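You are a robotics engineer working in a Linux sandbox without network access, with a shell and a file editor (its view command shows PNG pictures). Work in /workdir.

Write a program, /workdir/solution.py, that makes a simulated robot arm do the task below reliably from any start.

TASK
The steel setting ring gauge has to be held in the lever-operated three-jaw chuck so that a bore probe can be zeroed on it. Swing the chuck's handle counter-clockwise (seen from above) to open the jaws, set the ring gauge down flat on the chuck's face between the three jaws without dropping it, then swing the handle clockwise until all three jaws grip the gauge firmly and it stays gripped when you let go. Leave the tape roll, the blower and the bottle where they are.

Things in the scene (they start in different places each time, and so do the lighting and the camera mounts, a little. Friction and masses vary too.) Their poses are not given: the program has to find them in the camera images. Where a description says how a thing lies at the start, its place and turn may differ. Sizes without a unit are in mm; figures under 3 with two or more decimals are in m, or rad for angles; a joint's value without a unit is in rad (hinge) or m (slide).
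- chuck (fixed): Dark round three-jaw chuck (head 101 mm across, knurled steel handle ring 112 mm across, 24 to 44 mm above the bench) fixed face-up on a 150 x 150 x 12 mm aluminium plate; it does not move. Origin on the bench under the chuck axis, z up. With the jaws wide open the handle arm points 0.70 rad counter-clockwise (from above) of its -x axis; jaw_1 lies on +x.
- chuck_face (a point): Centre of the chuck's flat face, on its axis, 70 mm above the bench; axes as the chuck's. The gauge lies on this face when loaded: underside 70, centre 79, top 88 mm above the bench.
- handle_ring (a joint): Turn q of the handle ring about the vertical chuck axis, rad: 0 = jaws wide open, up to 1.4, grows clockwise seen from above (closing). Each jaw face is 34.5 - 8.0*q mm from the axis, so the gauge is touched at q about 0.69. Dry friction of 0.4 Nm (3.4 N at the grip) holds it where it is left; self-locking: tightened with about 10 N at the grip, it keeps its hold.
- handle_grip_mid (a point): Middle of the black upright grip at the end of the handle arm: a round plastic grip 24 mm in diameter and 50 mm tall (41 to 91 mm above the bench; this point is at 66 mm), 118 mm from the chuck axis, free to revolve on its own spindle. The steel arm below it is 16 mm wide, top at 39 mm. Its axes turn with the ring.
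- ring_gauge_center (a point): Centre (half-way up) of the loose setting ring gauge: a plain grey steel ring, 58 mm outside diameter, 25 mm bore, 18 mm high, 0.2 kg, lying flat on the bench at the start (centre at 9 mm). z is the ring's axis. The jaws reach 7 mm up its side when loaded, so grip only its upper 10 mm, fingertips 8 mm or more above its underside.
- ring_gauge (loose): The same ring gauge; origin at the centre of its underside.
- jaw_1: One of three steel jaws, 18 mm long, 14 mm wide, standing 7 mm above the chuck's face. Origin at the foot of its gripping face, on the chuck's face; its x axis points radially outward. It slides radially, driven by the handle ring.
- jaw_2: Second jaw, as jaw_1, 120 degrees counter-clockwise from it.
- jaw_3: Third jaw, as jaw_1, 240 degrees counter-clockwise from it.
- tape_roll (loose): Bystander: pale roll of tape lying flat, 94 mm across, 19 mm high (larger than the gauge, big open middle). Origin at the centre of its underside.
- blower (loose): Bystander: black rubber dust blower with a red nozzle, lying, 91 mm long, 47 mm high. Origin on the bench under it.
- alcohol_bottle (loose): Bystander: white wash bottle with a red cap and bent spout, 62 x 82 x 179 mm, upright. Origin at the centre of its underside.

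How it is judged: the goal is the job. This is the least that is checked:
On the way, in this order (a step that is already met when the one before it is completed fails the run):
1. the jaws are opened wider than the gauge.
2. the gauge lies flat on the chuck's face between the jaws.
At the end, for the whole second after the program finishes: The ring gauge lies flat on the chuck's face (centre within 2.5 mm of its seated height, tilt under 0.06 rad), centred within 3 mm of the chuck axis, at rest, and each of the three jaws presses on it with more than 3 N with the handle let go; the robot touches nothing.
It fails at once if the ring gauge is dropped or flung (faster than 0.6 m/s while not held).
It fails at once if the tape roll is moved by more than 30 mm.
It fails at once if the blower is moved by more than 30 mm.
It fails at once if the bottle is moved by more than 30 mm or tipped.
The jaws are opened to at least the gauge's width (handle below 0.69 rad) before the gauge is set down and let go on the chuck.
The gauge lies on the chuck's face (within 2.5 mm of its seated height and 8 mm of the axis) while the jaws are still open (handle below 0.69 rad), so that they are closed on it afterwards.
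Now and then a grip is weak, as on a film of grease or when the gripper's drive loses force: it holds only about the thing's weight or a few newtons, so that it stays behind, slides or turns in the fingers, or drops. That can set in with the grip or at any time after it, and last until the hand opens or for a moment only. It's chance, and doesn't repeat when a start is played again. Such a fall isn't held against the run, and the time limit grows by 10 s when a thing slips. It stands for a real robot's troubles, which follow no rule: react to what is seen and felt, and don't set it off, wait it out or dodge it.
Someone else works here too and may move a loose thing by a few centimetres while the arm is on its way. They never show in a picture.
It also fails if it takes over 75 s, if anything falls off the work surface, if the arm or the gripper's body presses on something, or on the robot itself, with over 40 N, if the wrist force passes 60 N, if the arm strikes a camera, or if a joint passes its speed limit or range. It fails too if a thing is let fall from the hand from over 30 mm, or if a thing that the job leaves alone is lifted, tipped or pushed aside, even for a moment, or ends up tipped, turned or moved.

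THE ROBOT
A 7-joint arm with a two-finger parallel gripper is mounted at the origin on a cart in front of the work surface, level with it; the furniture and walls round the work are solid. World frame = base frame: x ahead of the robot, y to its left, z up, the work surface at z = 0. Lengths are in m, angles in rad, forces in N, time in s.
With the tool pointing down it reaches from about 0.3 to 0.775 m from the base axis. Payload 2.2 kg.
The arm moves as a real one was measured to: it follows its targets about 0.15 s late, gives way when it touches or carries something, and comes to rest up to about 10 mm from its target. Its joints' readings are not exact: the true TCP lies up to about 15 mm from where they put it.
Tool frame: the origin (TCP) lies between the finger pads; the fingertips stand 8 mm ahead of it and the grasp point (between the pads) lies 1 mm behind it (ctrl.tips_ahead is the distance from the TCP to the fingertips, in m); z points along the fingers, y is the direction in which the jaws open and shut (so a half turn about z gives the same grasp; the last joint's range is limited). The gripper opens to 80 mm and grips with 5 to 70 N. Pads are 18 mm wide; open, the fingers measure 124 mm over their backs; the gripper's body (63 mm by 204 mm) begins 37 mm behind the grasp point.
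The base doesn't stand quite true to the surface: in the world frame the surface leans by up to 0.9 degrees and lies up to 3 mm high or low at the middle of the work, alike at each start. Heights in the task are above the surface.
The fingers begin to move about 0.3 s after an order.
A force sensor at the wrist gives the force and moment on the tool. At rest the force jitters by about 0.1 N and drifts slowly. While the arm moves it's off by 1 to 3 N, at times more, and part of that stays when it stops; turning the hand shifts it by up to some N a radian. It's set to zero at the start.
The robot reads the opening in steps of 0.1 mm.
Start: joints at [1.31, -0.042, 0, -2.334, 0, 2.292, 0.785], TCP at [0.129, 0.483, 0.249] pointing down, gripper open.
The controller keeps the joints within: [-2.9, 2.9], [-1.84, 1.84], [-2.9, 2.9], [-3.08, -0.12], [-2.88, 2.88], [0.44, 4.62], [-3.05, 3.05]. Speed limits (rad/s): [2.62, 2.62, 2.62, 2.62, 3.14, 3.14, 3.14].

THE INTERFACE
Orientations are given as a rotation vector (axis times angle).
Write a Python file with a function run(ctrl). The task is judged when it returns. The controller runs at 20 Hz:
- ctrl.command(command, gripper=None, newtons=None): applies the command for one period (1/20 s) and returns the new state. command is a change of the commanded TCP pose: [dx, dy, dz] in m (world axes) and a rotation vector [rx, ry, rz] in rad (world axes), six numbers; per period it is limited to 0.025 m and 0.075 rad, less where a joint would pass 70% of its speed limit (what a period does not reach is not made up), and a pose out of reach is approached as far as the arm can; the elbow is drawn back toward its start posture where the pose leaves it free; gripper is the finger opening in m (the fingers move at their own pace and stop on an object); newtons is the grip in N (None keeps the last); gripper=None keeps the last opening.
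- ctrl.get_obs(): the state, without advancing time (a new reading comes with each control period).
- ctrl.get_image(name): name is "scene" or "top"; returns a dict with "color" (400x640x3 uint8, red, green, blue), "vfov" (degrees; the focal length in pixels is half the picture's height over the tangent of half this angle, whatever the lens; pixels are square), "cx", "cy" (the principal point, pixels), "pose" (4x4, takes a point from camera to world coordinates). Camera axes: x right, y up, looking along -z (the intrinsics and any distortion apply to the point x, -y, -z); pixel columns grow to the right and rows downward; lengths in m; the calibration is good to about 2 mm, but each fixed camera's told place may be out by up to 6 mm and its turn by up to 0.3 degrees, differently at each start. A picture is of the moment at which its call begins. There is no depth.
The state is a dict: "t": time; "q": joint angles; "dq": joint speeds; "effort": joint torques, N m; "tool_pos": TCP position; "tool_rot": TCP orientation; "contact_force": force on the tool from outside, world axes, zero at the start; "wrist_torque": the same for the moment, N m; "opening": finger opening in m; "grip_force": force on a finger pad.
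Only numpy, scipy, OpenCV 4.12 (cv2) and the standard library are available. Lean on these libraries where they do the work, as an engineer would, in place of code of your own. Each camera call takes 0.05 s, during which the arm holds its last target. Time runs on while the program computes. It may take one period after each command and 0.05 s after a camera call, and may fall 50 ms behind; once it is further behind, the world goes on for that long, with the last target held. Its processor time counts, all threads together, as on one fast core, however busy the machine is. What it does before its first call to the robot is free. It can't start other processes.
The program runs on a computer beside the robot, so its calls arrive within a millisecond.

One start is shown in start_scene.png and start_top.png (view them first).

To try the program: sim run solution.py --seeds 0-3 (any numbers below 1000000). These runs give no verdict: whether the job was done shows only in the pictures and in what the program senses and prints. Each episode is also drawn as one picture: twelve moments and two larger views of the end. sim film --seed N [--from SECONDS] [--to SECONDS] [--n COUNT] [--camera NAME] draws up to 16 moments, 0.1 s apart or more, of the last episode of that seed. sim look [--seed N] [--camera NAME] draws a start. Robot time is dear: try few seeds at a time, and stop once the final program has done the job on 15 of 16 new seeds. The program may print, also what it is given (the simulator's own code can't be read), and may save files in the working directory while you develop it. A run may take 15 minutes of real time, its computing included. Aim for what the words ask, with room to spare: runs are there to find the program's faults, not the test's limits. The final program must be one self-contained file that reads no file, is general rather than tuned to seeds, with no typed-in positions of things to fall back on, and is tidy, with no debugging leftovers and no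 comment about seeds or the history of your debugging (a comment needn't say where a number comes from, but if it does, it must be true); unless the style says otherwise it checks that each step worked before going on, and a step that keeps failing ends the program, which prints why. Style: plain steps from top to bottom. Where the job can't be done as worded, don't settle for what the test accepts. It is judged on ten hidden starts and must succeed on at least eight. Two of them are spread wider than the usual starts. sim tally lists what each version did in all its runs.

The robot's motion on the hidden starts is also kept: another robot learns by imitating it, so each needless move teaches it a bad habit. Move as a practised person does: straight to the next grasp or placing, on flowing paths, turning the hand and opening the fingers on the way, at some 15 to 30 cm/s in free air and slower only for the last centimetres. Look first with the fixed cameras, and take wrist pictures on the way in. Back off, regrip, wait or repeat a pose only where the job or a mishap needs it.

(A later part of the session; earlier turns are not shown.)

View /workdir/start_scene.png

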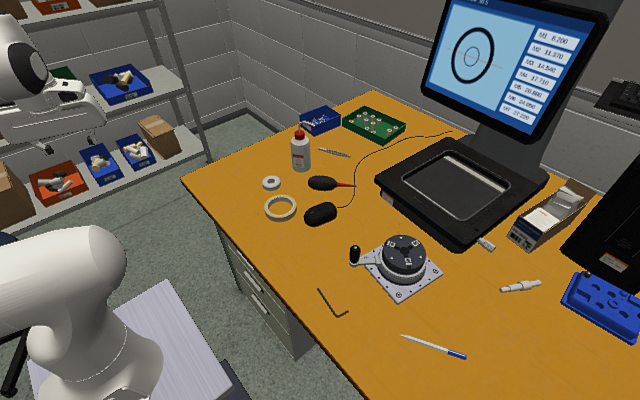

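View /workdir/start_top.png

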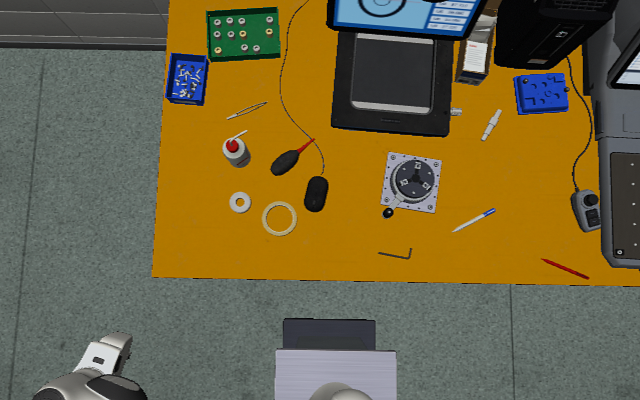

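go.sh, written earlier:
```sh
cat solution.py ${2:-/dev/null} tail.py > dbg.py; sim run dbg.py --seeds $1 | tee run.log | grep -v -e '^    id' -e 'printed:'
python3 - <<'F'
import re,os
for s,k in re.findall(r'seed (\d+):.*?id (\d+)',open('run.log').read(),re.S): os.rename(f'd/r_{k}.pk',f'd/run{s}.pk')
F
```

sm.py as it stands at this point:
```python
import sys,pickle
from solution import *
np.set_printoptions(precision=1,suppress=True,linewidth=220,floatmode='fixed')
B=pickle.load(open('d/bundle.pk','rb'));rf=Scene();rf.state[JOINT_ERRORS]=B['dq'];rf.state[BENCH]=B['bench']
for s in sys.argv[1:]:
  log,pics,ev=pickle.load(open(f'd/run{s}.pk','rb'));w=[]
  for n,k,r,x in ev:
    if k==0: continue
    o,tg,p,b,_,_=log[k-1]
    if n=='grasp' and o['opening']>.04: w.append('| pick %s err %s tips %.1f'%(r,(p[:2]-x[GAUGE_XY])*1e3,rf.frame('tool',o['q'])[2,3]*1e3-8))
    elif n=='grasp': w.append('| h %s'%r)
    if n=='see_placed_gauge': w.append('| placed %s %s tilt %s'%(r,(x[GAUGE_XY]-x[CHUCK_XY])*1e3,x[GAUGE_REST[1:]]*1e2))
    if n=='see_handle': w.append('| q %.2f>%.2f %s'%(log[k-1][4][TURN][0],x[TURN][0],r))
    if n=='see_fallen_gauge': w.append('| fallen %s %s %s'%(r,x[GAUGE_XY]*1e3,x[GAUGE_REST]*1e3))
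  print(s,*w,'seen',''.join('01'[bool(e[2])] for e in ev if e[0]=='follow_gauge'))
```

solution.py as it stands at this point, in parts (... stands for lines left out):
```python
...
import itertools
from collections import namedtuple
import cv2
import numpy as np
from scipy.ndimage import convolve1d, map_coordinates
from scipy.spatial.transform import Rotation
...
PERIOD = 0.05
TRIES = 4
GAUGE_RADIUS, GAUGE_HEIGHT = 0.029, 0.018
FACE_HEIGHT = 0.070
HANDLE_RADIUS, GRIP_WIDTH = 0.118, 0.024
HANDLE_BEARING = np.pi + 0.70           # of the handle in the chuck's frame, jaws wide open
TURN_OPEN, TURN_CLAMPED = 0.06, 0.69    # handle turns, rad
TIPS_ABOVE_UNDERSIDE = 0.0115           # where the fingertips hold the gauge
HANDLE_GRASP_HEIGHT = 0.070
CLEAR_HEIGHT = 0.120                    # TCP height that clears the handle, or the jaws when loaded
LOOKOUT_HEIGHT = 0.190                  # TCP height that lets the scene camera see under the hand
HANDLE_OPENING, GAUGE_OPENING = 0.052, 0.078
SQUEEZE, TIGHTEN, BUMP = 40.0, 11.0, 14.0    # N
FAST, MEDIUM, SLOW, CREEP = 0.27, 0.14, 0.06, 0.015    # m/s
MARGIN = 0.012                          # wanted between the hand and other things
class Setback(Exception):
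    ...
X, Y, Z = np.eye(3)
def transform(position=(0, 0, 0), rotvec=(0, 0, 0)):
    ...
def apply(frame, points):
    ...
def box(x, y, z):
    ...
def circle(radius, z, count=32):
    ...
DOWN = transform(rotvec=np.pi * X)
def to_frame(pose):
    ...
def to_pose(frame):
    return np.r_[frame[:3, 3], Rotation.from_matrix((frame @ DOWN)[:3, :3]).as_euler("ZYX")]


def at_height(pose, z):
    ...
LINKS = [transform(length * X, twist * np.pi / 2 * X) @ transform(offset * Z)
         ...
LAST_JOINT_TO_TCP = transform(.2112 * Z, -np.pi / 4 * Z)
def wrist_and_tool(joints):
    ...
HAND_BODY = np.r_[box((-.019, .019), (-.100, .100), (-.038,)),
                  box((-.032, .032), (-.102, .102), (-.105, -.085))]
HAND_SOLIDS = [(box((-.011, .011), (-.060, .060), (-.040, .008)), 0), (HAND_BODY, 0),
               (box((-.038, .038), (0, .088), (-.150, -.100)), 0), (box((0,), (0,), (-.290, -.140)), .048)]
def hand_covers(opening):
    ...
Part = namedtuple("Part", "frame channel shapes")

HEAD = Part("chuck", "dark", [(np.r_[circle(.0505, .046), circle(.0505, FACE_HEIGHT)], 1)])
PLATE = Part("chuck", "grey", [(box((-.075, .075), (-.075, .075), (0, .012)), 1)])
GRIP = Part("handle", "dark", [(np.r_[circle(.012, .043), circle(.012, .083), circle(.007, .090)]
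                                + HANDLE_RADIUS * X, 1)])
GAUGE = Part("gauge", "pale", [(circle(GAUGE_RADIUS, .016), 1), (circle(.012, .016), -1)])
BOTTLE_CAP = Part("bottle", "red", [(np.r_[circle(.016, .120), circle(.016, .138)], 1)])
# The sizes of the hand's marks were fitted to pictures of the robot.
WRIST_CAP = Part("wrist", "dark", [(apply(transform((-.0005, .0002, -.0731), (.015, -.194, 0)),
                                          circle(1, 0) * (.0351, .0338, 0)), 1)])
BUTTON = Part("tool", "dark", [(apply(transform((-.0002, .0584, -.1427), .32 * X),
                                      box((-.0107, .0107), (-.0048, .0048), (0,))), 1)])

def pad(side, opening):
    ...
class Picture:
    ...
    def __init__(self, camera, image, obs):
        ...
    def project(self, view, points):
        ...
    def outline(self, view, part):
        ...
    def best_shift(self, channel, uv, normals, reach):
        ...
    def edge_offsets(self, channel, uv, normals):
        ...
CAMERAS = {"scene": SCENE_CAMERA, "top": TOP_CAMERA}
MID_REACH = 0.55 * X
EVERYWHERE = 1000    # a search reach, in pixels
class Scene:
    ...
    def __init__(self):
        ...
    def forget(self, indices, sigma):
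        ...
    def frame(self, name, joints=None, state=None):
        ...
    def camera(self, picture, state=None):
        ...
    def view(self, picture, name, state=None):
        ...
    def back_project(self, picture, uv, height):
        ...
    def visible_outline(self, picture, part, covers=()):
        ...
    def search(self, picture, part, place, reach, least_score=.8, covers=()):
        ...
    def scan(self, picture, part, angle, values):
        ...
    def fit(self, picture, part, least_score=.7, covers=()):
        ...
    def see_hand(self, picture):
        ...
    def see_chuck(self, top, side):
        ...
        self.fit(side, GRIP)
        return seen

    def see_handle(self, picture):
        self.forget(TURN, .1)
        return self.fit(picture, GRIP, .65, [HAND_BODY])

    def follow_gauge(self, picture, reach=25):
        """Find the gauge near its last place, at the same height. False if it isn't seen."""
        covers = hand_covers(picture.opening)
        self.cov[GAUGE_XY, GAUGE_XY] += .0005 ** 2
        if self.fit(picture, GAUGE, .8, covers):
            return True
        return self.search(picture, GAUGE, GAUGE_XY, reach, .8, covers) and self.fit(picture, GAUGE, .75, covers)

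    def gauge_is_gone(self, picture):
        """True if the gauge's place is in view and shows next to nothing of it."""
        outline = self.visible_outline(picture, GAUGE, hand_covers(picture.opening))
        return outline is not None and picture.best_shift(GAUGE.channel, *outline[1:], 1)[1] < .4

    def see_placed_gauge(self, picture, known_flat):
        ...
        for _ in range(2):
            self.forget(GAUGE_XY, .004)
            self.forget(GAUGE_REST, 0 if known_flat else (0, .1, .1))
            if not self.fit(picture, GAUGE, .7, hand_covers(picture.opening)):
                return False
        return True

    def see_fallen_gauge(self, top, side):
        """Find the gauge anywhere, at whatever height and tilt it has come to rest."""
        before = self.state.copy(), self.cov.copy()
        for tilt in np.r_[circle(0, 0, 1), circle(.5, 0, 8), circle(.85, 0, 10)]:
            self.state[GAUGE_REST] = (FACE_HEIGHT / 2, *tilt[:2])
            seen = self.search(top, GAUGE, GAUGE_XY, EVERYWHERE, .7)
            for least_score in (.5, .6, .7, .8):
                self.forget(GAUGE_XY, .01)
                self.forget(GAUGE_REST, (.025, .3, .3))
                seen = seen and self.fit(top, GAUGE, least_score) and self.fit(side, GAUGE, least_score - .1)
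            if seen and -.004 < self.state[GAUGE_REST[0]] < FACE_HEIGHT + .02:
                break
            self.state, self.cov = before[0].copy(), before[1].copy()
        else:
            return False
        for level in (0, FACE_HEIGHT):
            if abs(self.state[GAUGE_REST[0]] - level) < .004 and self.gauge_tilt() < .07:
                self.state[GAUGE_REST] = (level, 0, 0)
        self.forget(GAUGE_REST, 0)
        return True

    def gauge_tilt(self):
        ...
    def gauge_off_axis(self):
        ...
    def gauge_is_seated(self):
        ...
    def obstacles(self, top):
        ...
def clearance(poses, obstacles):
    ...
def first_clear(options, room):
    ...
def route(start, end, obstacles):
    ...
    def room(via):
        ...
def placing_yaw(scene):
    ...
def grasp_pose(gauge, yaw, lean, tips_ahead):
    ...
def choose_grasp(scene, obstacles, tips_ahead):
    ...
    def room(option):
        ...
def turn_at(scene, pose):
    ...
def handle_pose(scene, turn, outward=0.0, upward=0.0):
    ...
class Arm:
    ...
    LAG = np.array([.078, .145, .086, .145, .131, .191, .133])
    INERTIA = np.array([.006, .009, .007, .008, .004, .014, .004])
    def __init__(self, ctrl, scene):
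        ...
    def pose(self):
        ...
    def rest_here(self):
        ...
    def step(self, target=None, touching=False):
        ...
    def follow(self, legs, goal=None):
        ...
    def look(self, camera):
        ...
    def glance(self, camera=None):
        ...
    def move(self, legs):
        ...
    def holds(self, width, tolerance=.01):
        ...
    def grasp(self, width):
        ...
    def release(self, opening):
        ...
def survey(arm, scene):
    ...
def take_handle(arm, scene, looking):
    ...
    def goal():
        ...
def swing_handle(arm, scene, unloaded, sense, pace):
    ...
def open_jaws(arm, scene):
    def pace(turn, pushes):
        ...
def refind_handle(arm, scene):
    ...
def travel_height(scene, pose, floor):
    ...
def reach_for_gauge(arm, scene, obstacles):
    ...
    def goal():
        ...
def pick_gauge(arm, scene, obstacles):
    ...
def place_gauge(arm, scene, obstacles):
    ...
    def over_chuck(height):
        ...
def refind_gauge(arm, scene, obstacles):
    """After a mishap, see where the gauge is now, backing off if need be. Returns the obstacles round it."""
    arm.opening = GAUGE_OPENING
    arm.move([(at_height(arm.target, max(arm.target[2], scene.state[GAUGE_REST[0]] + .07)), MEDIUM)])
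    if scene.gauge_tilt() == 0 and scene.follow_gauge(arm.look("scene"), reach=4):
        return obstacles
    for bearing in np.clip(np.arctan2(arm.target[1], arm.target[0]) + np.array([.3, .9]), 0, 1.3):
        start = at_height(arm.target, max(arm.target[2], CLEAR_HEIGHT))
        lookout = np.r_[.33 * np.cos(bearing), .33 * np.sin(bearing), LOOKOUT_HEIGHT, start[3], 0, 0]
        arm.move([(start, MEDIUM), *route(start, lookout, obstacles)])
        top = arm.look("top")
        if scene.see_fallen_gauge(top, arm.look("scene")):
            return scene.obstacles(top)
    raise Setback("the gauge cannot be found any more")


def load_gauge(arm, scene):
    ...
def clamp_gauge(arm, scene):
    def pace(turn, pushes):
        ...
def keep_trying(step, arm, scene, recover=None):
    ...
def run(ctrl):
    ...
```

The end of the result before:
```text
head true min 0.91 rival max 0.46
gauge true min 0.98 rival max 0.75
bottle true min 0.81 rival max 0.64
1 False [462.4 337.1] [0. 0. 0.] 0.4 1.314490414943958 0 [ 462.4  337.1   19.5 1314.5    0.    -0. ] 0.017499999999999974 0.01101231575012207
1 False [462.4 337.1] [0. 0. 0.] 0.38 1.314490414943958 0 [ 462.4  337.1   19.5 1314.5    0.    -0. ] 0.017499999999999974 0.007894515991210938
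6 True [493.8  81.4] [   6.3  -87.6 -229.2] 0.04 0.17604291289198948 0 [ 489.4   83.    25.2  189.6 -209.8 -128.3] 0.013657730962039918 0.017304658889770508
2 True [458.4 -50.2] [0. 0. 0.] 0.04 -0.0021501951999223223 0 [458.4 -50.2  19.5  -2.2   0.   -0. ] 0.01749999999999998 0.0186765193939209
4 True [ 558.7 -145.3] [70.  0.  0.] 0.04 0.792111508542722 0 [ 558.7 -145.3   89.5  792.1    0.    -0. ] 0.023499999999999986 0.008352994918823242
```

```bash
cd /workdir; cat > f1.py <<'E'
import pickle,time
from solution import *
np.set_printoptions(precision=1,suppress=True)
log,pics,ev=pickle.load(open(f'd/run1.pk','rb'));P=pics[-4:-2]
top,side=[Picture(p[0],p[3],p[2]) for p in P]
for tilt in np.r_[circle(0, 0, 1), circle(.5, 0, 8), circle(.85, 0, 10)]:
    sc=Scene();sc.state=P[0][4].copy();sc.cov=P[0][5].copy();sc.state[GAUGE_REST]=(.035,*tilt[:2])
    sc.search(top,GAUGE,GAUGE_XY,1000,0);S=lambda p,r:round(p.best_shift('pale',*sc.visible_outline(p,GAUGE)[1:],r)[1],2)
    o=[S(top,1),sc.state[GAUGE_XY]*1e3,S(side,20)]
    for i in range(4):
        sc.forget(GAUGE_XY,.01);sc.forget(GAUGE_REST,(.025,.3,.3));o+=[int(sc.fit(top,GAUGE,.3)),int(sc.fit(side,GAUGE,.3))]
    print(tilt[:2],*o,sc.state[GAUGE_REST]*1e3,S(top,1),S(side,1))
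cv2.imwrite('pics/a.png',np.hstack([cv2.resize(P[0][3]['color'][185:230,275:320,::-1],None,fx=12,fy=12,interpolation=cv2.INTER_CUBIC),cv2.resize(P[1][3]['color'][197:242,278:323,::-1],None,fx=12,fy=12,interpolation=cv2.INTER_CUBIC)]))
E
python3 f1.py
```

View /workdir/pics/a.png

```text
[0. 0.] 0.79 [518.3  90. ] 0.4 1 1 1 1 1 0 1 1 [ 18.8 293.3  92.6] 0.81 0.39
[0.5 0. ] 0.8 [518.5  97.5] 0.41 1 1 1 1 1 1 1 1 [ 17.8 333.4 133. ] 0.83 0.38
[0.4 0.4] 0.83 [510.7  97.4] 0.41 1 0 1 0 1 0 1 0 [-26.5 496.1 261. ] 0.83 0.05
[0.  0.5] 0.68 [510.6  92.2] 0.51 1 1 1 0 1 0 1 0 [-44.4 168.  181.4] 0.8 0.05
[-0.4  0.4] 0.65 [513.1  87. ] 0.36 1 1 1 0 1 0 1 0 [ -78.1  115.  -160.7] 0.77 0.03
[-0.5  0. ] 0.78 [515.6  84.6] 0.51 1 0 1 1 1 1 1 1 [  14.5 -223.7 -349.2] 0.81 0.7
[-0.4 -0.4] 0.83 [520.9  87.2] 0.58 1 1 1 1 1 1 1 1 [  16.2 -439.6 -488.9] 0.84 0.67
[-0.  -0.5] 0.82 [523.5  89.8] 0.58 1 1 1 1 1 1 1 1 [  16.3 -450.1 -502.5] 0.82 0.64
[ 0.4 -0.4] 0.71 [693.7 300.5] 0.62 1 1 1 1 1 1 1 1 [ 105.6  397.3 -563.1] 0.72 0.49
[0.8 0. ] 0.65 [516.1 104.7] 0.48 1 1 1 1 1 1 1 1 [ 20.9 750.  108.7] 0.73 0.44
[0.7 0.5] 0.65 [508.3 102. ] 0.45 1 1 1 0 1 0 1 0 [-12.1 518.1 299.4] 0.82 0.21
[0.3 0.8] 0.51 [670.5 302.7] 0.29 1 0 1 0 1 0 1 0 [-31.4 225.9 737.9] 0.58 0.09
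[-0.3  0.8] 0.38 [670.3 289.6] 0.23 1 0 1 0 1 0 1 0 [  56.9 -293.8  749. ] 0.46 0.07
[-0.7  0.5] 0.43 [898.3 376.6] 0.58 1 0 1 0 1 0 1 0 [   4.1 -669.6  408.3] 0.53 0.02
[-0.8  0. ] 0.63 [864.3 435.7] 0.29 1 0 1 0 1 0 1 0 [  55.1 -881.6 -131.3] 0.68 0.15
[-0.7 -0.5] 0.71 [523.6  81.4] 0.5 1 0 1 0 1 0 1 0 [ -29.6 -677.1 -482. ] 0.66 0.04
[-0.3 -0.8] 0.71 [528.9  89.2] 0.6 1 1 1 1 1 1 1 1 [  16.1 -438.9 -493.7] 0.82 0.65
[ 0.3 -0.8] 0.61 [531.7  94.4] 0.43 1 1 1 1 1 1 1 1 [  12.9 -159.6 -463.1] 0.8 0.7
[ 0.7 -0.5] 0.59 [523.9  99.6] 0.39 1 1 1 1 1 0 1 0 [ -50.4  427.8 -187.9] 0.78 0.06
```

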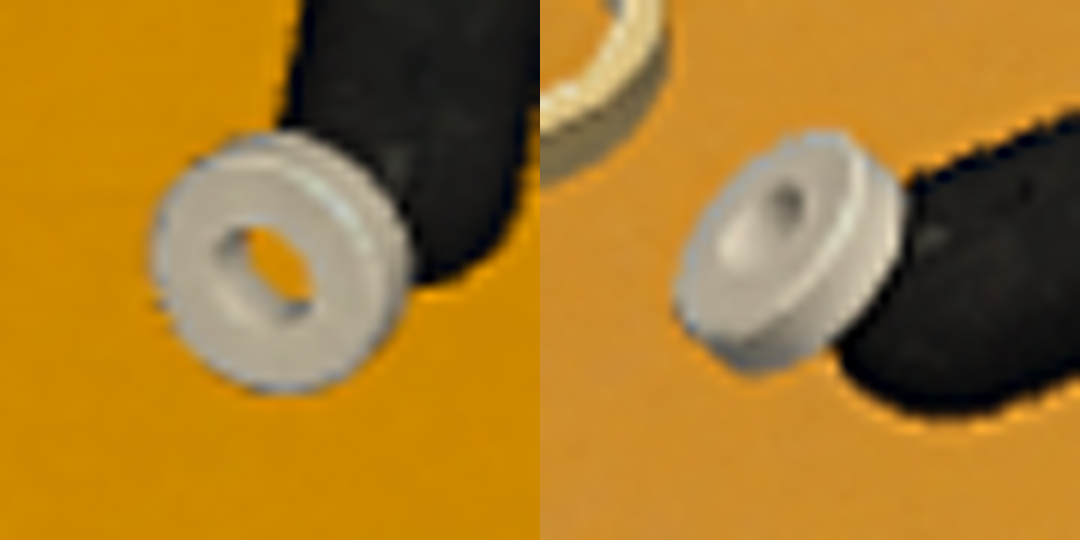

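```bash
cd /workdir; python3 - <<'E'
s=open('solution.py').read()
def rep(a,b):
    global s
    assert a in s,a
    s=s.replace(a,b)
rep("BOTTLE_CAP = Part(","""# When the gauge leans on something, its side is lit like its top and only the silhouette shows.
LEANING_GAUGE = Part("gauge", "pale", [(np.r_[circle(GAUGE_RADIUS, .001), circle(GAUGE_RADIUS, .017)], 1)])
BOTTLE_CAP = Part(""")
rep("""        if self.fit(picture, GAUGE, .8, covers):
            return True
        return self.search(picture, GAUGE, GAUGE_XY, reach, .8, covers) and self.fit(picture, GAUGE, .75, covers)
""","""        part = self.gauge_part()
        if self.fit(picture, part, .8, covers):
            return True
        return self.search(picture, part, GAUGE_XY, reach, .83, covers) and self.fit(picture, part, .8, covers)
""")
rep("outline = self.visible_outline(picture, GAUGE, hand_covers","outline = self.visible_outline(picture, self.gauge_part(), hand_covers")
rep("    def follow_gauge(","""    def gauge_part(self):
        return LEANING_GAUGE if self.gauge_tilt() > .35 else GAUGE

    def follow_gauge(""")
rep("""            seen = self.search(top, GAUGE, GAUGE_XY, EVERYWHERE, .7)
            for least_score in (.5, .6, .7, .8):
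""","""            part = self.gauge_part()
            seen = self.search(top, part, GAUGE_XY, EVERYWHERE, .75)
            for least_score in (.5, .6, .75, .85):
""")
rep("seen and self.fit(top, GAUGE, least_score) and self.fit(side, GAUGE, least_score - .1)","seen and self.fit(top, part, least_score) and self.fit(side, part, least_score - .05)")
open('solution.py','w').write(s)
E
cat > f2.py <<'E'
import pickle,time
from solution import *
np.set_printoptions(precision=1,suppress=True)
for s in(1,6,2,4):
  log,pics,ev=pickle.load(open(f'd/run{s}.pk','rb'))
  for n,k,r,x in ev:
    if n!='see_fallen_gauge': continue
    t=log[k-1][0]['t'];P=[p for p in pics if abs(p[1]-t)<.001];sc=Scene();sc.state=P[0][4].copy();sc.cov=P[0][5].copy();t0=time.time()
    top,side=[Picture(p[0],p[3],p[2]) for p in P];r=sc.see_fallen_gauge(top,side);t1=time.time();ob=sc.obstacles(top);y,l=choose_grasp(sc,ob,.008);g=grasp_pose(sc.frame('gauge'),y,l,.008)
    print(s,r,sc.state[GAUGE_XY]*1e3,sc.state[GAUGE_REST]*1e3,round(t1-t0,2),y,l,g*1e3,clearance([g],ob),time.time()-t1)
E
python3 f2.py; sed "s/__MODE__/0/" inj.py > inj_m.py; sh go.sh 1 inj_m.py; python3 sm.py 1
```

```text
1 True [524.4  88.5] [  16.1 -457.9 -511. ] 0.17 2.5144995296763044 0 [ 515.2   96.7   31.2 2544.4  681.8   84.4] 0.01668084239281037 0.029183626174926758
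1 True [524.4  88.5] [  16.1 -457.8 -510.1] 0.16 2.1144722419071265 0 [ 515.2   96.7   31.1 2035.3  650.4 -233.9] 0.013226978334463525 0.013986349105834961
6 True [493.8  81.4] [   6.3  -87.6 -229.2] 0.03 0.17604291289198948 0 [ 489.4   83.    25.2  189.6 -209.8 -128.3] 0.013657730962039918 0.016628503799438477
2 False [522.1 424.7] [0. 0. 0.] 0.36 0.7979980473820708 0 [522.1 424.7  19.5 798.    0.   -0. ] 0.017499999999999974 0.007119655609130859
4 True [ 558.7 -145.3] [70.  0.  0.] 0.03 0.792111508542722 0 [ 558.7 -145.3   89.5  792.1    0.    -0. ] 0.023499999999999986 0.007361173629760742
seed 1: ran (30.85 s, 0.25 s of it while the program computed)
  peaks (forces smoothed over 0.04 s; joint_speed as a share of its limit): {'wrist_N': 12.67, 'joint_speed': 0.39}
    inject 12.55 [0.49747746 0.20162131 0.09760826]
    13.2 s: the gauge slipped out of the fingers
    The gauge is clamped in the chuck.
seed 1 drawn, picture: /workdir/pics/film_52_1.png
1 run
1 | h True | pick True err [0.4 0.1] tips 10.4 | fallen True [524.4  88.5] [  16.1 -458.4 -509.5] | pick True err [-8.8  7.9] tips 23.0 | q 0.08>0.04 True | placed True [ 0.2 -0.3] tilt [0.0 0.0] | h True | q 0.85>0.77 True seen 11111111111111011111111
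```

```bash
cd /workdir; sed -e "s/run1.pk/run2.pk/" -e "s/P=pics\[-4:-2\]/t=[log[k-1][0]['t'] for n,k,r,x in ev if n=='see_fallen_gauge'][0];P=[p for p in pics if abs(p[1]-t)<.001]/" -e '$d' f1.py > f3.py; echo "cv2.imwrite('pics/a.png',cv2.resize(P[1][3]['color'][190:330,270:470,::-1],None,fx=5,fy=5,interpolation=cv2.INTER_CUBIC))" >> f3.py; python3 f3.py | head -3
```

View /workdir/pics/a.png

```text
[0. 0.] 0.81 [454.4 -46.9] 0.98 1 1 1 1 1 1 1 1 [ -0.7 -37.8   7.4] 0.83 0.98
[0.5 0. ] 0.78 [454.6 -39.5] 0.8 1 1 1 1 1 1 1 1 [ -0.7 -33.2   6.4] 0.82 0.98
[0.4 0.4] 0.75 [451.7 -42.3] 0.76 1 1 1 1 1 1 1 1 [ -0.7 -34.3   9.9] 0.82 0.98
```

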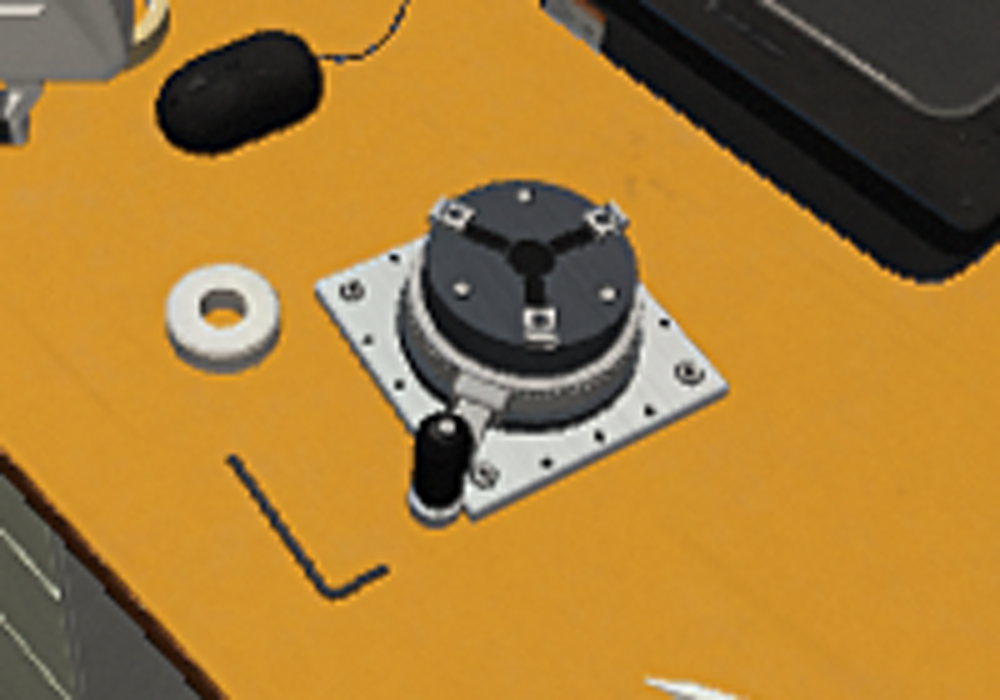

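```bash
cd /workdir; python3 - <<'E'
s=open('solution.py').read()
def rep(a,b):
    global s
    assert a in s,a
    s=s.replace(a,b)
rep("(.5, .6, .75, .85)","(.5, .6, .7, .77)");rep("least_score - .05)","least_score)")
rep("np.array([.3, .9]), 0, 1.3)","np.array([.4, .9]), 0, 1.3)")
rep("""    return np.r_[frame[:3, 3], Rotation.from_matrix((frame @ DOWN)[:3, :3]).as_euler("ZYX")]
""","""    yaw, pitch, roll = Rotation.from_matrix((frame @ DOWN)[:3, :3]).as_euler("ZYX")
    yaw = (yaw + 2.3) % (2 * np.pi) - 2.3    # wrap where the last joint does not reach
    return np.r_[frame[:3, 3], yaw, pitch, roll]
""")
open('solution.py','w').write(s)
E
python3 f2.py | cut -c1-70; awk 'length>115{print FILENAME": "FNR}' solution.py; sed -n '1,45p;225,900p' solution.py
```

```text
1 True [524.4  88.5] [  16.1 -458.4 -509.5] 0.17 2.514469188281998 0 [
6 True [493.8  81.4] [   6.3  -87.6 -229.2] 0.04 0.17604291289198948 0
2 True [458.4 -50.2] [0. 0. 0.] 0.03 -0.0021501951999223223 0 [458.4 -
4 True [ 558.7 -145.3] [70.  0.  0.] 0.03 0.792111508542722 0 [ 558.7 
"""Open the three-jaw chuck, set the ring gauge on its face, and clamp it.

Neither the joint readings nor the told camera poses are good enough for the 5 mm of play
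between the jaws. So the outlines of the chuck, the gauge and dark marks on the robot's own hand
are fitted in both cameras, and one Kalman filter (Scene) works out from them where everything
really is. All motion is planned in the bench's frame. A hand pose is (x, y, z, yaw, pitch, roll),
with the angles zero for a hand that points straight down.
"""
import itertools
from collections import namedtuple

import cv2
import numpy as np
from scipy.ndimage import convolve1d, map_coordinates
from scipy.spatial.transform import Rotation

cv2.setNumThreads(1)

PERIOD = 0.05
TRIES = 4

GAUGE_RADIUS, GAUGE_HEIGHT = 0.029, 0.018
FACE_HEIGHT = 0.070
HANDLE_RADIUS, GRIP_WIDTH = 0.118, 0.024
HANDLE_BEARING = np.pi + 0.70           # of the handle in the chuck's frame, jaws wide open
TURN_OPEN, TURN_CLAMPED = 0.06, 0.69    # handle turns, rad

TIPS_ABOVE_UNDERSIDE = 0.0115           # where the fingertips hold the gauge
HANDLE_GRASP_HEIGHT = 0.070
CLEAR_HEIGHT = 0.120                    # TCP height that clears the handle, or the jaws when loaded
LOOKOUT_HEIGHT = 0.190                  # TCP height that lets the scene camera see under the hand
HANDLE_OPENING, GAUGE_OPENING = 0.052, 0.078
SQUEEZE, TIGHTEN, BUMP = 40.0, 11.0, 14.0    # N
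FAST, MEDIUM, SLOW, CREEP = 0.27, 0.14, 0.06, 0.015    # m/s
MARGIN = 0.012                          # wanted between the hand and other things


class Setback(Exception):
    """A step did not work."""


# ---------------------------------------------------------------- geometry

X, Y, Z = np.eye(3)

        self.forget(JOINT_ERRORS, .01)
        self.forget(BENCH, (.002, .009, .009))
        for camera in CAMERAS.values():
            self.forget(camera, np.repeat((.003, .003), 3))
        for place in (CHUCK_XY, GAUGE_XY, BOTTLE_XY):
            self.state[place] = MID_REACH[:2]

    def forget(self, indices, sigma):
        self.cov[indices] = self.cov[:, indices] = 0
        self.cov[indices, indices] = np.square(sigma)

    def frame(self, name, joints=None, state=None):
        """A named frame in the bench's frame, for the state or a stack of states."""
        s = self.state if state is None else state
        flat = np.array([X, Y])
        if name == "base":
            tilt = transform(MID_REACH + s[..., BENCH[:1]] * Z, s[..., BENCH[1:]] @ flat)
            return transform(MID_REACH) @ np.linalg.inv(tilt)
        if name in ("wrist", "tool"):
            wrist, tool = wrist_and_tool(joints + s[..., JOINT_ERRORS])
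            return self.frame("base", state=s) @ (wrist if name == "wrist" else tool)
        if name == "gauge":
            return transform(s[..., GAUGE_XY] @ flat + s[..., GAUGE_REST[:1]] * Z, s[..., GAUGE_REST[1:]] @ flat)
        if name == "bottle":
            return transform(s[..., BOTTLE_XY] @ flat)
        yaw = s[..., CHUCK_YAW] + (HANDLE_BEARING - s[..., TURN] if name == "handle" else 0)
        return transform(s[..., CHUCK_XY] @ flat, yaw * Z)

    def camera(self, picture, state=None):
        s = self.state if state is None else state
        error = s[..., CAMERAS[picture.camera]]
        return self.frame("base", state=s) @ picture.told_pose @ transform(error[..., :3], error[..., 3:])

    def view(self, picture, name, state=None):
        """The transform from a named frame to the picture's camera."""
        return np.linalg.inv(self.camera(picture, state)) @ self.frame(name, picture.joints, state)

    def back_project(self, picture, uv, height):
        camera = self.camera(picture)
        rays = np.c_[(uv - picture.centre) * (1, -1) / picture.focal, -np.ones(len(uv))] @ camera[:3, :3].T
        return camera[:3, 3] + rays * ((height - camera[2, 3]) / rays[:, 2])[:, None]

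    def visible_outline(self, picture, part, covers=()):
        """The part's outline, less what the given boxes on the hand hide; None if that is most of it."""
        view = self.view(picture, part.frame)
        points, normals = picture.outline(view, part)
        uv = picture.project(view, points)
        seen = np.ones(len(uv), bool)
        for cover in covers:
            hull = cv2.convexHull(picture.project(self.view(picture, "tool"), cover).astype(np.float32))
            seen &= [cv2.pointPolygonTest(hull, tuple(p), True) < -.5 for p in uv]
        return (points[seen], uv[seen], normals[seen]) if seen.mean() > .5 else None

    def search(self, picture, part, place, reach, least_score=.8, covers=()):
        """Put the part's horizontal place where its outline matches best. False if it isn't seen."""
        outline = self.visible_outline(picture, part, covers)
        if outline is None:
            return False
        points, uv, normals = outline
        shift, score = picture.best_shift(part.channel, uv, normals, reach)
        if score < least_score:
            return False
        middle = apply(self.frame(part.frame), points).mean(0)
        was, now = self.back_project(picture, uv.mean(0) + np.array([0 * shift, shift]), middle[2])
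        self.state[place] += (now - was)[:2]
        self.forget(place, .015)
        return True

    def scan(self, picture, part, angle, values):
        """Set an angle to that of the values at which the part's outline matches best."""
        states = np.tile(self.state, (len(values), 1))
        states[:, angle] = values[:, None]
        scores = []
        for view in self.view(picture, part.frame, states):
            points, normals = picture.outline(view, part)
            scores.append(picture.best_shift(part.channel, picture.project(view, points), normals, 1)[1])
        self.state[angle] = values[np.argmax(scores)]
        self.forget(angle, .05)

    def fit(self, picture, part, least_score=.7, covers=()):
        """Update the filter from the part's edges near where they are expected. False if it isn't seen."""
        outline = self.visible_outline(picture, part, covers)
        if outline is None:
            return False
        points, uv, normals = outline
        step = 1e-5
        nudged = picture.project(self.view(picture, part.frame, self.state + step * np.eye(33)), points)
        slopes = (nudged - uv) / step
        shift_slopes = slopes.mean(1)
        shift_cov = shift_slopes.T @ self.cov @ shift_slopes + .25 ** 2 * np.eye(2)
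        reach = int(min(3 * np.sqrt(shift_cov.diagonal().max()) + 1, 40))
        shift, score = picture.best_shift(part.channel, uv, normals, reach)
        offset, found = picture.edge_offsets(part.channel, uv + shift, normals)
        if score < least_score or found.sum() < 10:
            return False
        normals = normals[found]
        miss = normals @ shift + offset[found]
        shift = np.linalg.lstsq(normals, miss, rcond=None)[0]
        if shift @ np.linalg.solve(shift_cov, shift) > 4 ** 2:
            return False
        # Edges err singly (stray ones count less), by a common shift, and by a common swelling.
        stray = miss - normals @ shift
        noise = np.diag(.35 ** 2 + .5 * (stray - np.median(stray)) ** 2) + .15 ** 2 * normals @ normals.T + .3 ** 2
        jacobian = np.einsum("snk,nk->ns", slopes[:, found], normals)
        gain = np.linalg.solve(jacobian @ self.cov @ jacobian.T + noise, jacobian @ self.cov).T
        self.state += gain @ miss
        self.cov -= gain @ jacobian @ self.cov
        self.cov = (self.cov + self.cov.T) / 2
        return True

    def see_hand(self, picture):
        self.fit(picture, WRIST_CAP, .8)
        if picture.camera == "scene":
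            self.fit(picture, BUTTON, .8)
            eye = np.linalg.inv(self.view(picture, "tool"))[:3, 3]
            for side in (-1, 1):
                if side * eye[1] < .15 * abs(eye[0]):    # the pad is not behind its finger
                    self.fit(picture, pad(side, picture.opening), .8, [HAND_BODY])

    def see_chuck(self, top, side):
        if not self.search(top, HEAD, CHUCK_XY, EVERYWHERE, .7):
            return False
        self.scan(top, PLATE, CHUCK_YAW, np.arange(0, np.pi / 2, .05))
        self.scan(top, GRIP, TURN, np.arange(0, 2 * np.pi, .05))
        # The plate looks alike at each quarter turn: one of them puts the closed handle in its range.
        quarters = np.round((self.state[TURN] - 1.0) / (np.pi / 2)) * np.pi / 2
        self.state[TURN] -= quarters
        self.state[CHUCK_YAW] = (self.state[CHUCK_YAW] - quarters + np.pi) % (2 * np.pi) - np.pi
        seen = self.fit(top, PLATE) and self.fit(top, HEAD) and self.fit(top, GRIP, .5)
        self.fit(side, PLATE, .5)
        self.fit(side, GRIP)
        return seen

    def see_handle(self, picture):
        self.forget(TURN, .1)
        return self.fit(picture, GRIP, .65, [HAND_BODY])

    def gauge_part(self):
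        return LEANING_GAUGE if self.gauge_tilt() > .35 else GAUGE

    def follow_gauge(self, picture, reach=25):
        """Find the gauge near its last place, at the same height. False if it isn't seen."""
        covers = hand_covers(picture.opening)
        self.cov[GAUGE_XY, GAUGE_XY] += .0005 ** 2
        part = self.gauge_part()
        if self.fit(picture, part, .8, covers):
            return True
        return self.search(picture, part, GAUGE_XY, reach, .83, covers) and self.fit(picture, part, .8, covers)

    def gauge_is_gone(self, picture):
        """True if the gauge's place is in view and shows next to nothing of it."""
        outline = self.visible_outline(picture, self.gauge_part(), hand_covers(picture.opening))
        return outline is not None and picture.best_shift(GAUGE.channel, *outline[1:], 1)[1] < .4

    def see_placed_gauge(self, picture, known_flat):
        """Measure the place of the gauge on the chuck's face, and its tilt unless it is known to be flat."""
        self.state[GAUGE_XY], self.state[GAUGE_REST] = self.state[CHUCK_XY], (FACE_HEIGHT, 0, 0)
        for _ in range(2):
            self.forget(GAUGE_XY, .004)
            self.forget(GAUGE_REST, 0 if known_flat else (0, .1, .1))
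            if not self.fit(picture, GAUGE, .7, hand_covers(picture.opening)):
                return False
        return True

    def see_fallen_gauge(self, top, side):
        """Find the gauge anywhere, at whatever height and tilt it has come to rest."""
        before = self.state.copy(), self.cov.copy()
        for tilt in np.r_[circle(0, 0, 1), circle(.5, 0, 8), circle(.85, 0, 10)]:
            self.state[GAUGE_REST] = (FACE_HEIGHT / 2, *tilt[:2])
            part = self.gauge_part()
            seen = self.search(top, part, GAUGE_XY, EVERYWHERE, .75)
            for least_score in (.5, .6, .7, .77):
                self.forget(GAUGE_XY, .01)
                self.forget(GAUGE_REST, (.025, .3, .3))
                seen = seen and self.fit(top, part, least_score) and self.fit(side, part, least_score)
            if seen and -.004 < self.state[GAUGE_REST[0]] < FACE_HEIGHT + .02:
                break
            self.state, self.cov = before[0].copy(), before[1].copy()
        else:
            return False
        for level in (0, FACE_HEIGHT):
            if abs(self.state[GAUGE_REST[0]] - level) < .004 and self.gauge_tilt() < .07:
                self.state[GAUGE_REST] = (level, 0, 0)
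        self.forget(GAUGE_REST, 0)
        return True

    def gauge_tilt(self):
        return np.linalg.norm(self.state[GAUGE_REST[1:]])

    def gauge_off_axis(self):
        return np.linalg.norm(self.state[GAUGE_XY] - self.state[CHUCK_XY])

    def gauge_is_seated(self):
        return (abs(self.state[GAUGE_REST[0]] - FACE_HEIGHT) < .0025 and self.gauge_tilt() < .07
                and self.gauge_off_axis() < .007)

    def obstacles(self, top):
        """Points on the things that the hand has to keep clear of, the gauge excepted."""
        red, green, blue = top.rgb
        bench = (blue < .3 * red) & (green > .5 * red)
        brightness = red / np.median(red[bench])
        points = []
        # Dark things are taken to be as high as the blower, pale ones as the tape roll.
        dark = cv2.morphologyEx(np.uint8((brightness < .42) & ~bench), cv2.MORPH_OPEN, np.ones((4, 4)))
        for mask, height in ((dark, .047), ((brightness > .8) & ~bench, .020)):
            tops = self.back_project(top, 2.0 * np.argwhere(mask[::2, ::2])[:, ::-1], height)
            points.append(tops[np.linalg.norm(tops[:, :2] - self.state[GAUGE_XY], axis=1) > GAUGE_RADIUS + .01])
        points.append(apply(self.frame("chuck"), np.r_[circle(.056, .044), circle(.05, FACE_HEIGHT - MARGIN)]))
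        points.append(apply(self.frame("handle"), GRIP.shapes[0][0]))
        # The bottle's body, and a disc for its spout, which may point any way.
        self.search(top, BOTTLE_CAP, BOTTLE_XY, 25, .7)
        rings = [(.038, .02), (.038, .05), (.038, .08), (.038, .11), (.053, .16), (.053, .18)]
        points.append(apply(self.frame("bottle"), np.vstack([circle(*ring) for ring in rings])))
        points = np.vstack(points)
        return points[np.linalg.norm(points[:, :2], axis=1) < .9]


# ---------------------------------------------------------------- planning

def clearance(poses, obstacles):
    """Least distance from the hand, at any of the poses, to the obstacles or the bench; negative inside."""
    least = 1.0
    for pose in poses:
        near = obstacles[np.abs(obstacles[:, :2] - pose[:2]).max(1) < .13]
        frame = to_frame(pose)
        local = apply(np.linalg.inv(frame), near)
        for corners, radius in HAND_SOLIDS:
            # The fingertips have to come nearer to the bench than the margin.
            least = min(least, apply(frame, corners)[:, 2].min() + MARGIN / 2)
            beyond = np.maximum(corners.min(0) - local, local - corners.max(0))
            distance = np.linalg.norm(np.maximum(beyond, 0), axis=1) + np.minimum(beyond.max(1), 0)
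            least = (distance - radius).min(initial=least)
    return least


def first_clear(options, room):
    """The first option with room to spare, or else the roomiest."""
    tried = []
    for option in options:
        tried.append((room(option), option))
        if tried[-1][0] >= MARGIN:
            break
    return max(tried, key=lambda entry: entry[0])[1]


def route(start, end, obstacles):
    """Legs from start to end: straight, or bowed sideways where something stands in the way."""
    along = end[:2] - start[:2]
    sideways = np.r_[-along[1], along[0], 0, 0, 0, 0] / (np.linalg.norm(along) + 1e-9)
    vias = [start + share * (end - start) + bow * sideways
            for bow in (0, .04, -.04, .08, -.08, .12, -.12) for share in (.5, .75)]
    slack = max(MARGIN - clearance([start, end], obstacles), 0) + .001
< truncated lines 302-378 >
... change[:3] /= max(np.linalg.norm(change[:3]) / .024, 1)
        change[3:] /= max(np.linalg.norm(change[3:]) / .070, 1)
        turn = to_frame(self.commanded + change)[:3, :3] @ to_frame(self.commanded)[:3, :3].T
        command = np.r_[change[:3], Rotation.from_matrix(turn).as_rotvec()]
        speeds = self.ctrl.get_obs()["dq"]
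        self.obs = obs = self.ctrl.command(command, gripper=self.opening, newtons=SQUEEZE)
        if not touching:
            heading = obs["q"] + self.LAG * obs["dq"] + self.INERTIA * (obs["dq"] - speeds) / PERIOD
            self.bias += .25 * (self.commanded - to_pose(self.scene.frame("tool", heading)) - self.bias)
        self.commanded = self.commanded + change

    def follow(self, legs, goal=None):
        """Run through (pose, speed) legs with rounded corners, yielding after each period.

        goal() gives the latest estimate of the last pose, to which the path is gently shifted.
        """
        poses = np.array([self.target] + [pose for pose, _ in legs])
        durations = [max(np.linalg.norm(change[:3]) / speed, np.linalg.norm(change[3:]) / .8, 1e-3)
                     for change, (_, speed) in zip(np.diff(poses, axis=0), legs)]
        knots = np.r_[0, np.cumsum(durations)] + .25
        times = np.arange(0, knots[-1] + .3, PERIOD)
        corners = np.array([np.interp(times, knots, column) for column in poses.T]).T
        path = convolve1d(corners, np.hanning(13) / np.hanning(13).sum(), axis=0, mode="nearest")
        path += np.outer(times * np.exp(-(times / .25) ** 2), self.velocity)    # blend into a motion under way
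        velocities = np.gradient(path, PERIOD, axis=0)
        unloaded, shift, k = self.obs["contact_force"], np.zeros(6), 0
        while k < len(path) - 1:
            skipped = self.ctrl.get_obs()["t"] - self.obs["t"] > PERIOD / 2    # a picture took a period
            k = min(k + 1 + skipped, len(path) - 1)
            if goal is not None:
                shift += .3 * (goal() - poses[-1] - shift)
            self.velocity = velocities[k]
            self.step(path[k] + shift)
            yield
            if np.linalg.norm(self.obs["contact_force"] - unloaded) > BUMP:
                self.velocity = np.zeros(6)
                self.step(self.pose(), touching=True)
                raise Setback("the hand bumped into something")
        self.velocity = np.zeros(6)

    def look(self, camera):
        obs = self.ctrl.get_obs()
        return Picture(camera, self.ctrl.get_image(camera), obs)

    def glance(self, camera=None):
        """Now and then on the way, take a picture and locate the hand in it."""
        if self.obs["t"] < self.next_look:
            return None
        self.next_look = self.obs["t"] + .29
        picture = self.look(camera or next(self.cameras))
        self.scene.see_hand(picture)
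        return picture

    def move(self, legs):
        for _ in self.follow(legs):
            pass

    def holds(self, width, tolerance=.01):
        return self.opening == 0 and abs(self.obs["opening"] - width) < tolerance

    def grasp(self, width):
        """Close the fingers. True if they have a firm hold on something of this width."""
        start, self.opening, still = self.obs["opening"], 0.0, 0
        for _ in range(40):
            before = self.obs["opening"]
            closing = before < start - .002
            self.step(touching=closing)
            still += closing and abs(self.obs["opening"] - before) < .0003
            firm = self.obs["grip_force"] > SQUEEZE / 2
            if still >= (1 if firm else 4):
                break
        return self.holds(width, .004) and firm

    def release(self, opening):
        """Take the load off the hand while the fingers get going, and wait until they are free."""
        self.opening, free = opening, min(self.obs["opening"] + .008, opening - .002)
        loaded, relaxed = self.target, self.pose()
        for k in range(1, 30):
            if k > 5 and self.obs["opening"] > free:
                break
            self.step(loaded + min(k / 5, 1) * (relaxed - loaded), touching=True)
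        self.rest_here()


# ---------------------------------------------------------------- the steps

def survey(arm, scene):
    top, side = arm.look("top"), arm.look("scene")
    if not scene.see_chuck(top, side):
        raise Setback("the chuck and its handle were not found")
    if not scene.follow_gauge(top, EVERYWHERE):
        raise Setback("the gauge was not found")
    if not scene.search(top, BOTTLE_CAP, BOTTLE_XY, EVERYWHERE, .5):
        raise Setback("the bottle, which the hand has to steer round, was not found")
    scene.follow_gauge(side)
    scene.see_hand(side)
    arm.rest_here()


def take_handle(arm, scene, looking):
    """Go to the handle and grasp its grip. Returns the force reading with no load on the hand."""
    def goal():
        return handle_pose(scene, scene.state[TURN][0])

    legs = [(goal(), SLOW)]
    if np.linalg.norm(goal()[:3] - arm.target[:3]) > .008:
        legs = [(at_height(arm.target, max(arm.target[2], CLEAR_HEIGHT)), MEDIUM),
                (at_height(goal(), CLEAR_HEIGHT + .005), FAST),
                (at_height(goal(), HANDLE_GRASP_HEIGHT + .02), MEDIUM)] + legs
    for _ in arm.follow(legs, goal):
        if arm.target[2] > CLEAR_HEIGHT - .01:
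            arm.opening = HANDLE_OPENING
        if looking and arm.target[2] > CLEAR_HEIGHT - .01:
            arm.glance()
    unloaded = arm.obs["contact_force"]
    if not arm.grasp(GRIP_WIDTH):
        raise Setback("the fingers got no firm hold on the handle")
    return unloaded


def swing_handle(arm, scene, unloaded, sense, pace):
    """Swing the grasped handle (sense +1 closes), giving way outward and upward, and note where it ends.

    pace(turn, pushes) gives the speed in rad/s, or None to stop, from the forces along the swing so far.
    """
    aim, give, speed, pushes = scene.state[TURN][0], np.zeros(2), 0.0, []
    for _ in range(round(8 / PERIOD)):
        out = arm.pose()[:2] - scene.state[CHUCK_XY]
        out /= np.linalg.norm(out)
        force = arm.obs["contact_force"] - unloaded
        pushes.append(sense * force[:2] @ (-out[1], out[0]))
        # Fingers that are forced apart let the grip trail behind the TCP.
        trail = max(arm.obs["opening"] - GRIP_WIDTH, 0) / 2 / HANDLE_RADIUS
        turn = turn_at(scene, arm.pose()) - sense * trail
        scene.state[TURN] = turn
        if arm.obs["opening"] < GRIP_WIDTH - .006:
            raise Setback("the handle slipped out of the fingers")
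        wanted = pace(turn, pushes)
        if wanted is None:
            return
        speed = min(wanted, speed + .2)
        aim += sense * speed * PERIOD
        strain = np.array([force[:2] @ out, force[2]])
        give += 8e-5 * (strain - np.clip(strain, -1.5, 1.5))
        arm.step(handle_pose(scene, aim, *give), touching=True)
    raise Setback("the handle would not swing to the end")


def open_jaws(arm, scene):
    def pace(turn, pushes):
        if turn < TURN_OPEN + .03 or pushes[-1] > (10 if turn < .25 else 25):
            return None
        return np.clip(2.5 * (turn - TURN_OPEN), .15, 1.0)

    swing_handle(arm, scene, take_handle(arm, scene, looking=True), -1, pace)
    if scene.state[TURN][0] > .25:
        raise Setback("the handle stuck before the jaws were open")
    arm.release(HANDLE_OPENING)


def refind_handle(arm, scene):
    """After a mishap, let go, and look for the handle unless it was felt between the fingers."""
    felt = arm.holds(GRIP_WIDTH, .004)
    arm.release(HANDLE_OPENING)
    if felt:
        scene.state[TURN] = turn_at(scene, arm.pose())
    elif not scene.see_handle(arm.look("scene")):
        arm.move([(at_height(arm.target, LOOKOUT_HEIGHT), MEDIUM)])
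        scene.see_handle(arm.look("scene"))


def travel_height(scene, pose, floor):
    """The height to keep at a pose: a little over the floor given, and more near the chuck."""
    near_chuck = np.linalg.norm(pose[:2] - scene.state[CHUCK_XY]) < .17
    return max(floor, CLEAR_HEIGHT * near_chuck)


def reach_for_gauge(arm, scene, obstacles):
    """Bring the open fingers down round the gauge. False if it was moved meanwhile."""
    yaw, lean = choose_grasp(scene, obstacles, arm.ctrl.tips_ahead)

    def goal():
        return grasp_pose(scene.frame("gauge"), yaw, lean, arm.ctrl.tips_ahead)

    planned = goal()
    above = at_height(planned, travel_height(scene, planned, planned[2] + .055))
    start = at_height(arm.target, travel_height(scene, arm.target, max(arm.target[2], above[2])))
    legs = [(start, MEDIUM), *route(start, above, obstacles),
            (at_height(planned, planned[2] + .022), MEDIUM), (planned, SLOW)]
    for _ in arm.follow(legs, goal):
        if arm.target[2] > start[2] - .01:
            arm.opening = GAUGE_OPENING
        away = arm.pose() - planned
        distance = np.linalg.norm(away[:2])
        if distance > .02 or away[2] > .03:
            picture = arm.glance("scene" if distance < .07 else None)
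            if picture and not scene.follow_gauge(picture) and distance < .02 and scene.gauge_is_gone(picture):
                raise Setback("the gauge is no longer where it was seen")
            if np.linalg.norm(goal()[:2] - planned[:2]) > .006:
                return False
    return True


def pick_gauge(arm, scene, obstacles):
    if not any(reach_for_gauge(arm, scene, obstacles) for _ in range(TRIES)):
        raise Setback("the gauge keeps moving")
    if not arm.grasp(2 * GAUGE_RADIUS):
        arm.release(GAUGE_OPENING)
        raise Setback("the fingers got no firm hold on the gauge")
    # The closing fingers centre the gauge between them.
    arm.gauge_in_hand = np.linalg.inv(to_frame(arm.pose())) @ scene.frame("gauge")
    arm.gauge_in_hand[1, 3] = 0
    arm.rest_here()


def place_gauge(arm, scene, obstacles):
    """Carry the gauge to the chuck, lower it until it is felt to land, and let go."""
    spin = placing_yaw(scene) - to_pose(np.linalg.inv(arm.gauge_in_hand))[3]

    def over_chuck(height):
        """The hand's pose that holds the gauge level, this high over the middle of the face."""
        gauge = transform(np.r_[scene.state[CHUCK_XY], FACE_HEIGHT + height], spin * Z)
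        return to_pose(gauge @ np.linalg.inv(arm.gauge_in_hand))

    start = at_height(arm.target, travel_height(scene, arm.target, max(arm.target[2] + .03, .09)))
    legs = [(at_height(arm.target, arm.target[2] + .01), SLOW), (start, MEDIUM),
            *route(start, over_chuck(.04), obstacles),
            (over_chuck(.012), SLOW), (over_chuck(.002), SLOW / 2), (over_chuck(-.014), CREEP)]
    support, free_bias = [], arm.bias.copy()
    for _ in arm.follow(legs, lambda: over_chuck(-.014)):
        if not arm.holds(2 * GAUGE_RADIUS):
            raise Setback("the gauge slipped out of the fingers")
        away = arm.pose() - over_chuck(0)
        distance = np.linalg.norm(away[:2])
        if .04 < distance < .2:
            arm.glance()
        if distance < .02:
            support.append(arm.obs["contact_force"][2])
            rise = support[-1] - np.median(support)
            if rise < 1:
                free_bias = arm.bias.copy()
            elif rise > 4 and away[2] < .016:
                break
    else:
        raise Setback("the gauge did not land on the chuck")
    arm.target, arm.bias = arm.commanded - free_bias, free_bias
    arm.release(GAUGE_OPENING)
    for _ in arm.follow([(at_height(arm.target, CLEAR_HEIGHT + .015), MEDIUM)]):
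        if arm.pose()[2] > CLEAR_HEIGHT - .012:
            break
    picture = arm.look("scene")
    scene.see_handle(picture)
    if not (scene.see_placed_gauge(picture, known_flat=away[2] < .0025) and scene.gauge_is_seated()):
        raise Setback("the gauge is not seen flat between the jaws")


def refind_gauge(arm, scene, obstacles):
    """After a mishap, see where the gauge is now, backing off if need be. Returns the obstacles round it."""
    arm.opening = GAUGE_OPENING
    arm.move([(at_height(arm.target, max(arm.target[2], scene.state[GAUGE_REST[0]] + .07)), MEDIUM)])
    if scene.gauge_tilt() == 0 and scene.follow_gauge(arm.look("scene"), reach=4):
        return obstacles
    for bearing in np.clip(np.arctan2(arm.target[1], arm.target[0]) + np.array([.4, .9]), 0, 1.3):
        start = at_height(arm.target, max(arm.target[2], CLEAR_HEIGHT))
        lookout = np.r_[.33 * np.cos(bearing), .33 * np.sin(bearing), LOOKOUT_HEIGHT, start[3], 0, 0]
        arm.move([(start, MEDIUM), *route(start, lookout, obstacles)])
        top = arm.look("top")
        if scene.see_fallen_gauge(top, arm.look("scene")):
            return scene.obstacles(top)
    raise Setback("the gauge cannot be found any more")


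def load_gauge(arm, scene):
    top = arm.look("top")
    scene.follow_gauge(top, EVERYWHERE)
    obstacles = scene.obstacles(top)
    for _ in range(TRIES + 1):
        try:
            if not arm.holds(2 * GAUGE_RADIUS):
                pick_gauge(arm, scene, obstacles)
            place_gauge(arm, scene, obstacles)
            return
        except Setback as why:
            print(f"{arm.obs['t']:.1f} s: {why}")
        if not arm.holds(2 * GAUGE_RADIUS):
            obstacles = refind_gauge(arm, scene, obstacles)
            if scene.gauge_is_seated():
                return
    raise Setback("loading the gauge keeps failing")


def clamp_gauge(arm, scene):
    def pace(turn, pushes):
        if turn > TURN_CLAMPED + .4:
            raise Setback("the jaws closed without meeting the gauge")
        if min(pushes[-3:]) > TIGHTEN:
            return None
        brisk = 2.5 * (TURN_CLAMPED - turn) if pushes[-1] < TIGHTEN else 0
        return np.clip(max(brisk, .06 * (TIGHTEN + 3 - pushes[-1])), 0, 1.0)

    swing_handle(arm, scene, take_handle(arm, scene, looking=False), 1, pace)
    if scene.state[TURN][0] < TURN_CLAMPED - .05:
        raise Setback("the handle stuck before the jaws reached the gauge")
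    arm.release(GAUGE_OPENING)
    arm.move([(at_height(arm.target, LOOKOUT_HEIGHT), MEDIUM)])
    if not scene.see_handle(arm.look("scene")):
        print("The handle was felt to tighten, but cannot be seen now.")
    elif scene.state[TURN][0] < TURN_CLAMPED:
        raise Setback("the handle came loose")


def keep_trying(step, arm, scene, recover=None):
    for _ in range(TRIES):
        try:
            return step(arm, scene)
        except Setback as why:
            print(f"{arm.obs['t']:.1f} s: {why}")
            if recover:
                recover(arm, scene)
    raise Setback(f"{step.__name__} keeps failing")


def run(ctrl):
    scene = Scene()
    arm = Arm(ctrl, scene)
    try:
        keep_trying(survey, arm, scene)
        keep_trying(open_jaws, arm, scene, refind_handle)
        load_gauge(arm, scene)
        keep_trying(clamp_gauge, arm, scene, refind_handle)
        print("The gauge is clamped in the chuck.")
    except Setback as why:
        print(f"Stopped: {why}")
```

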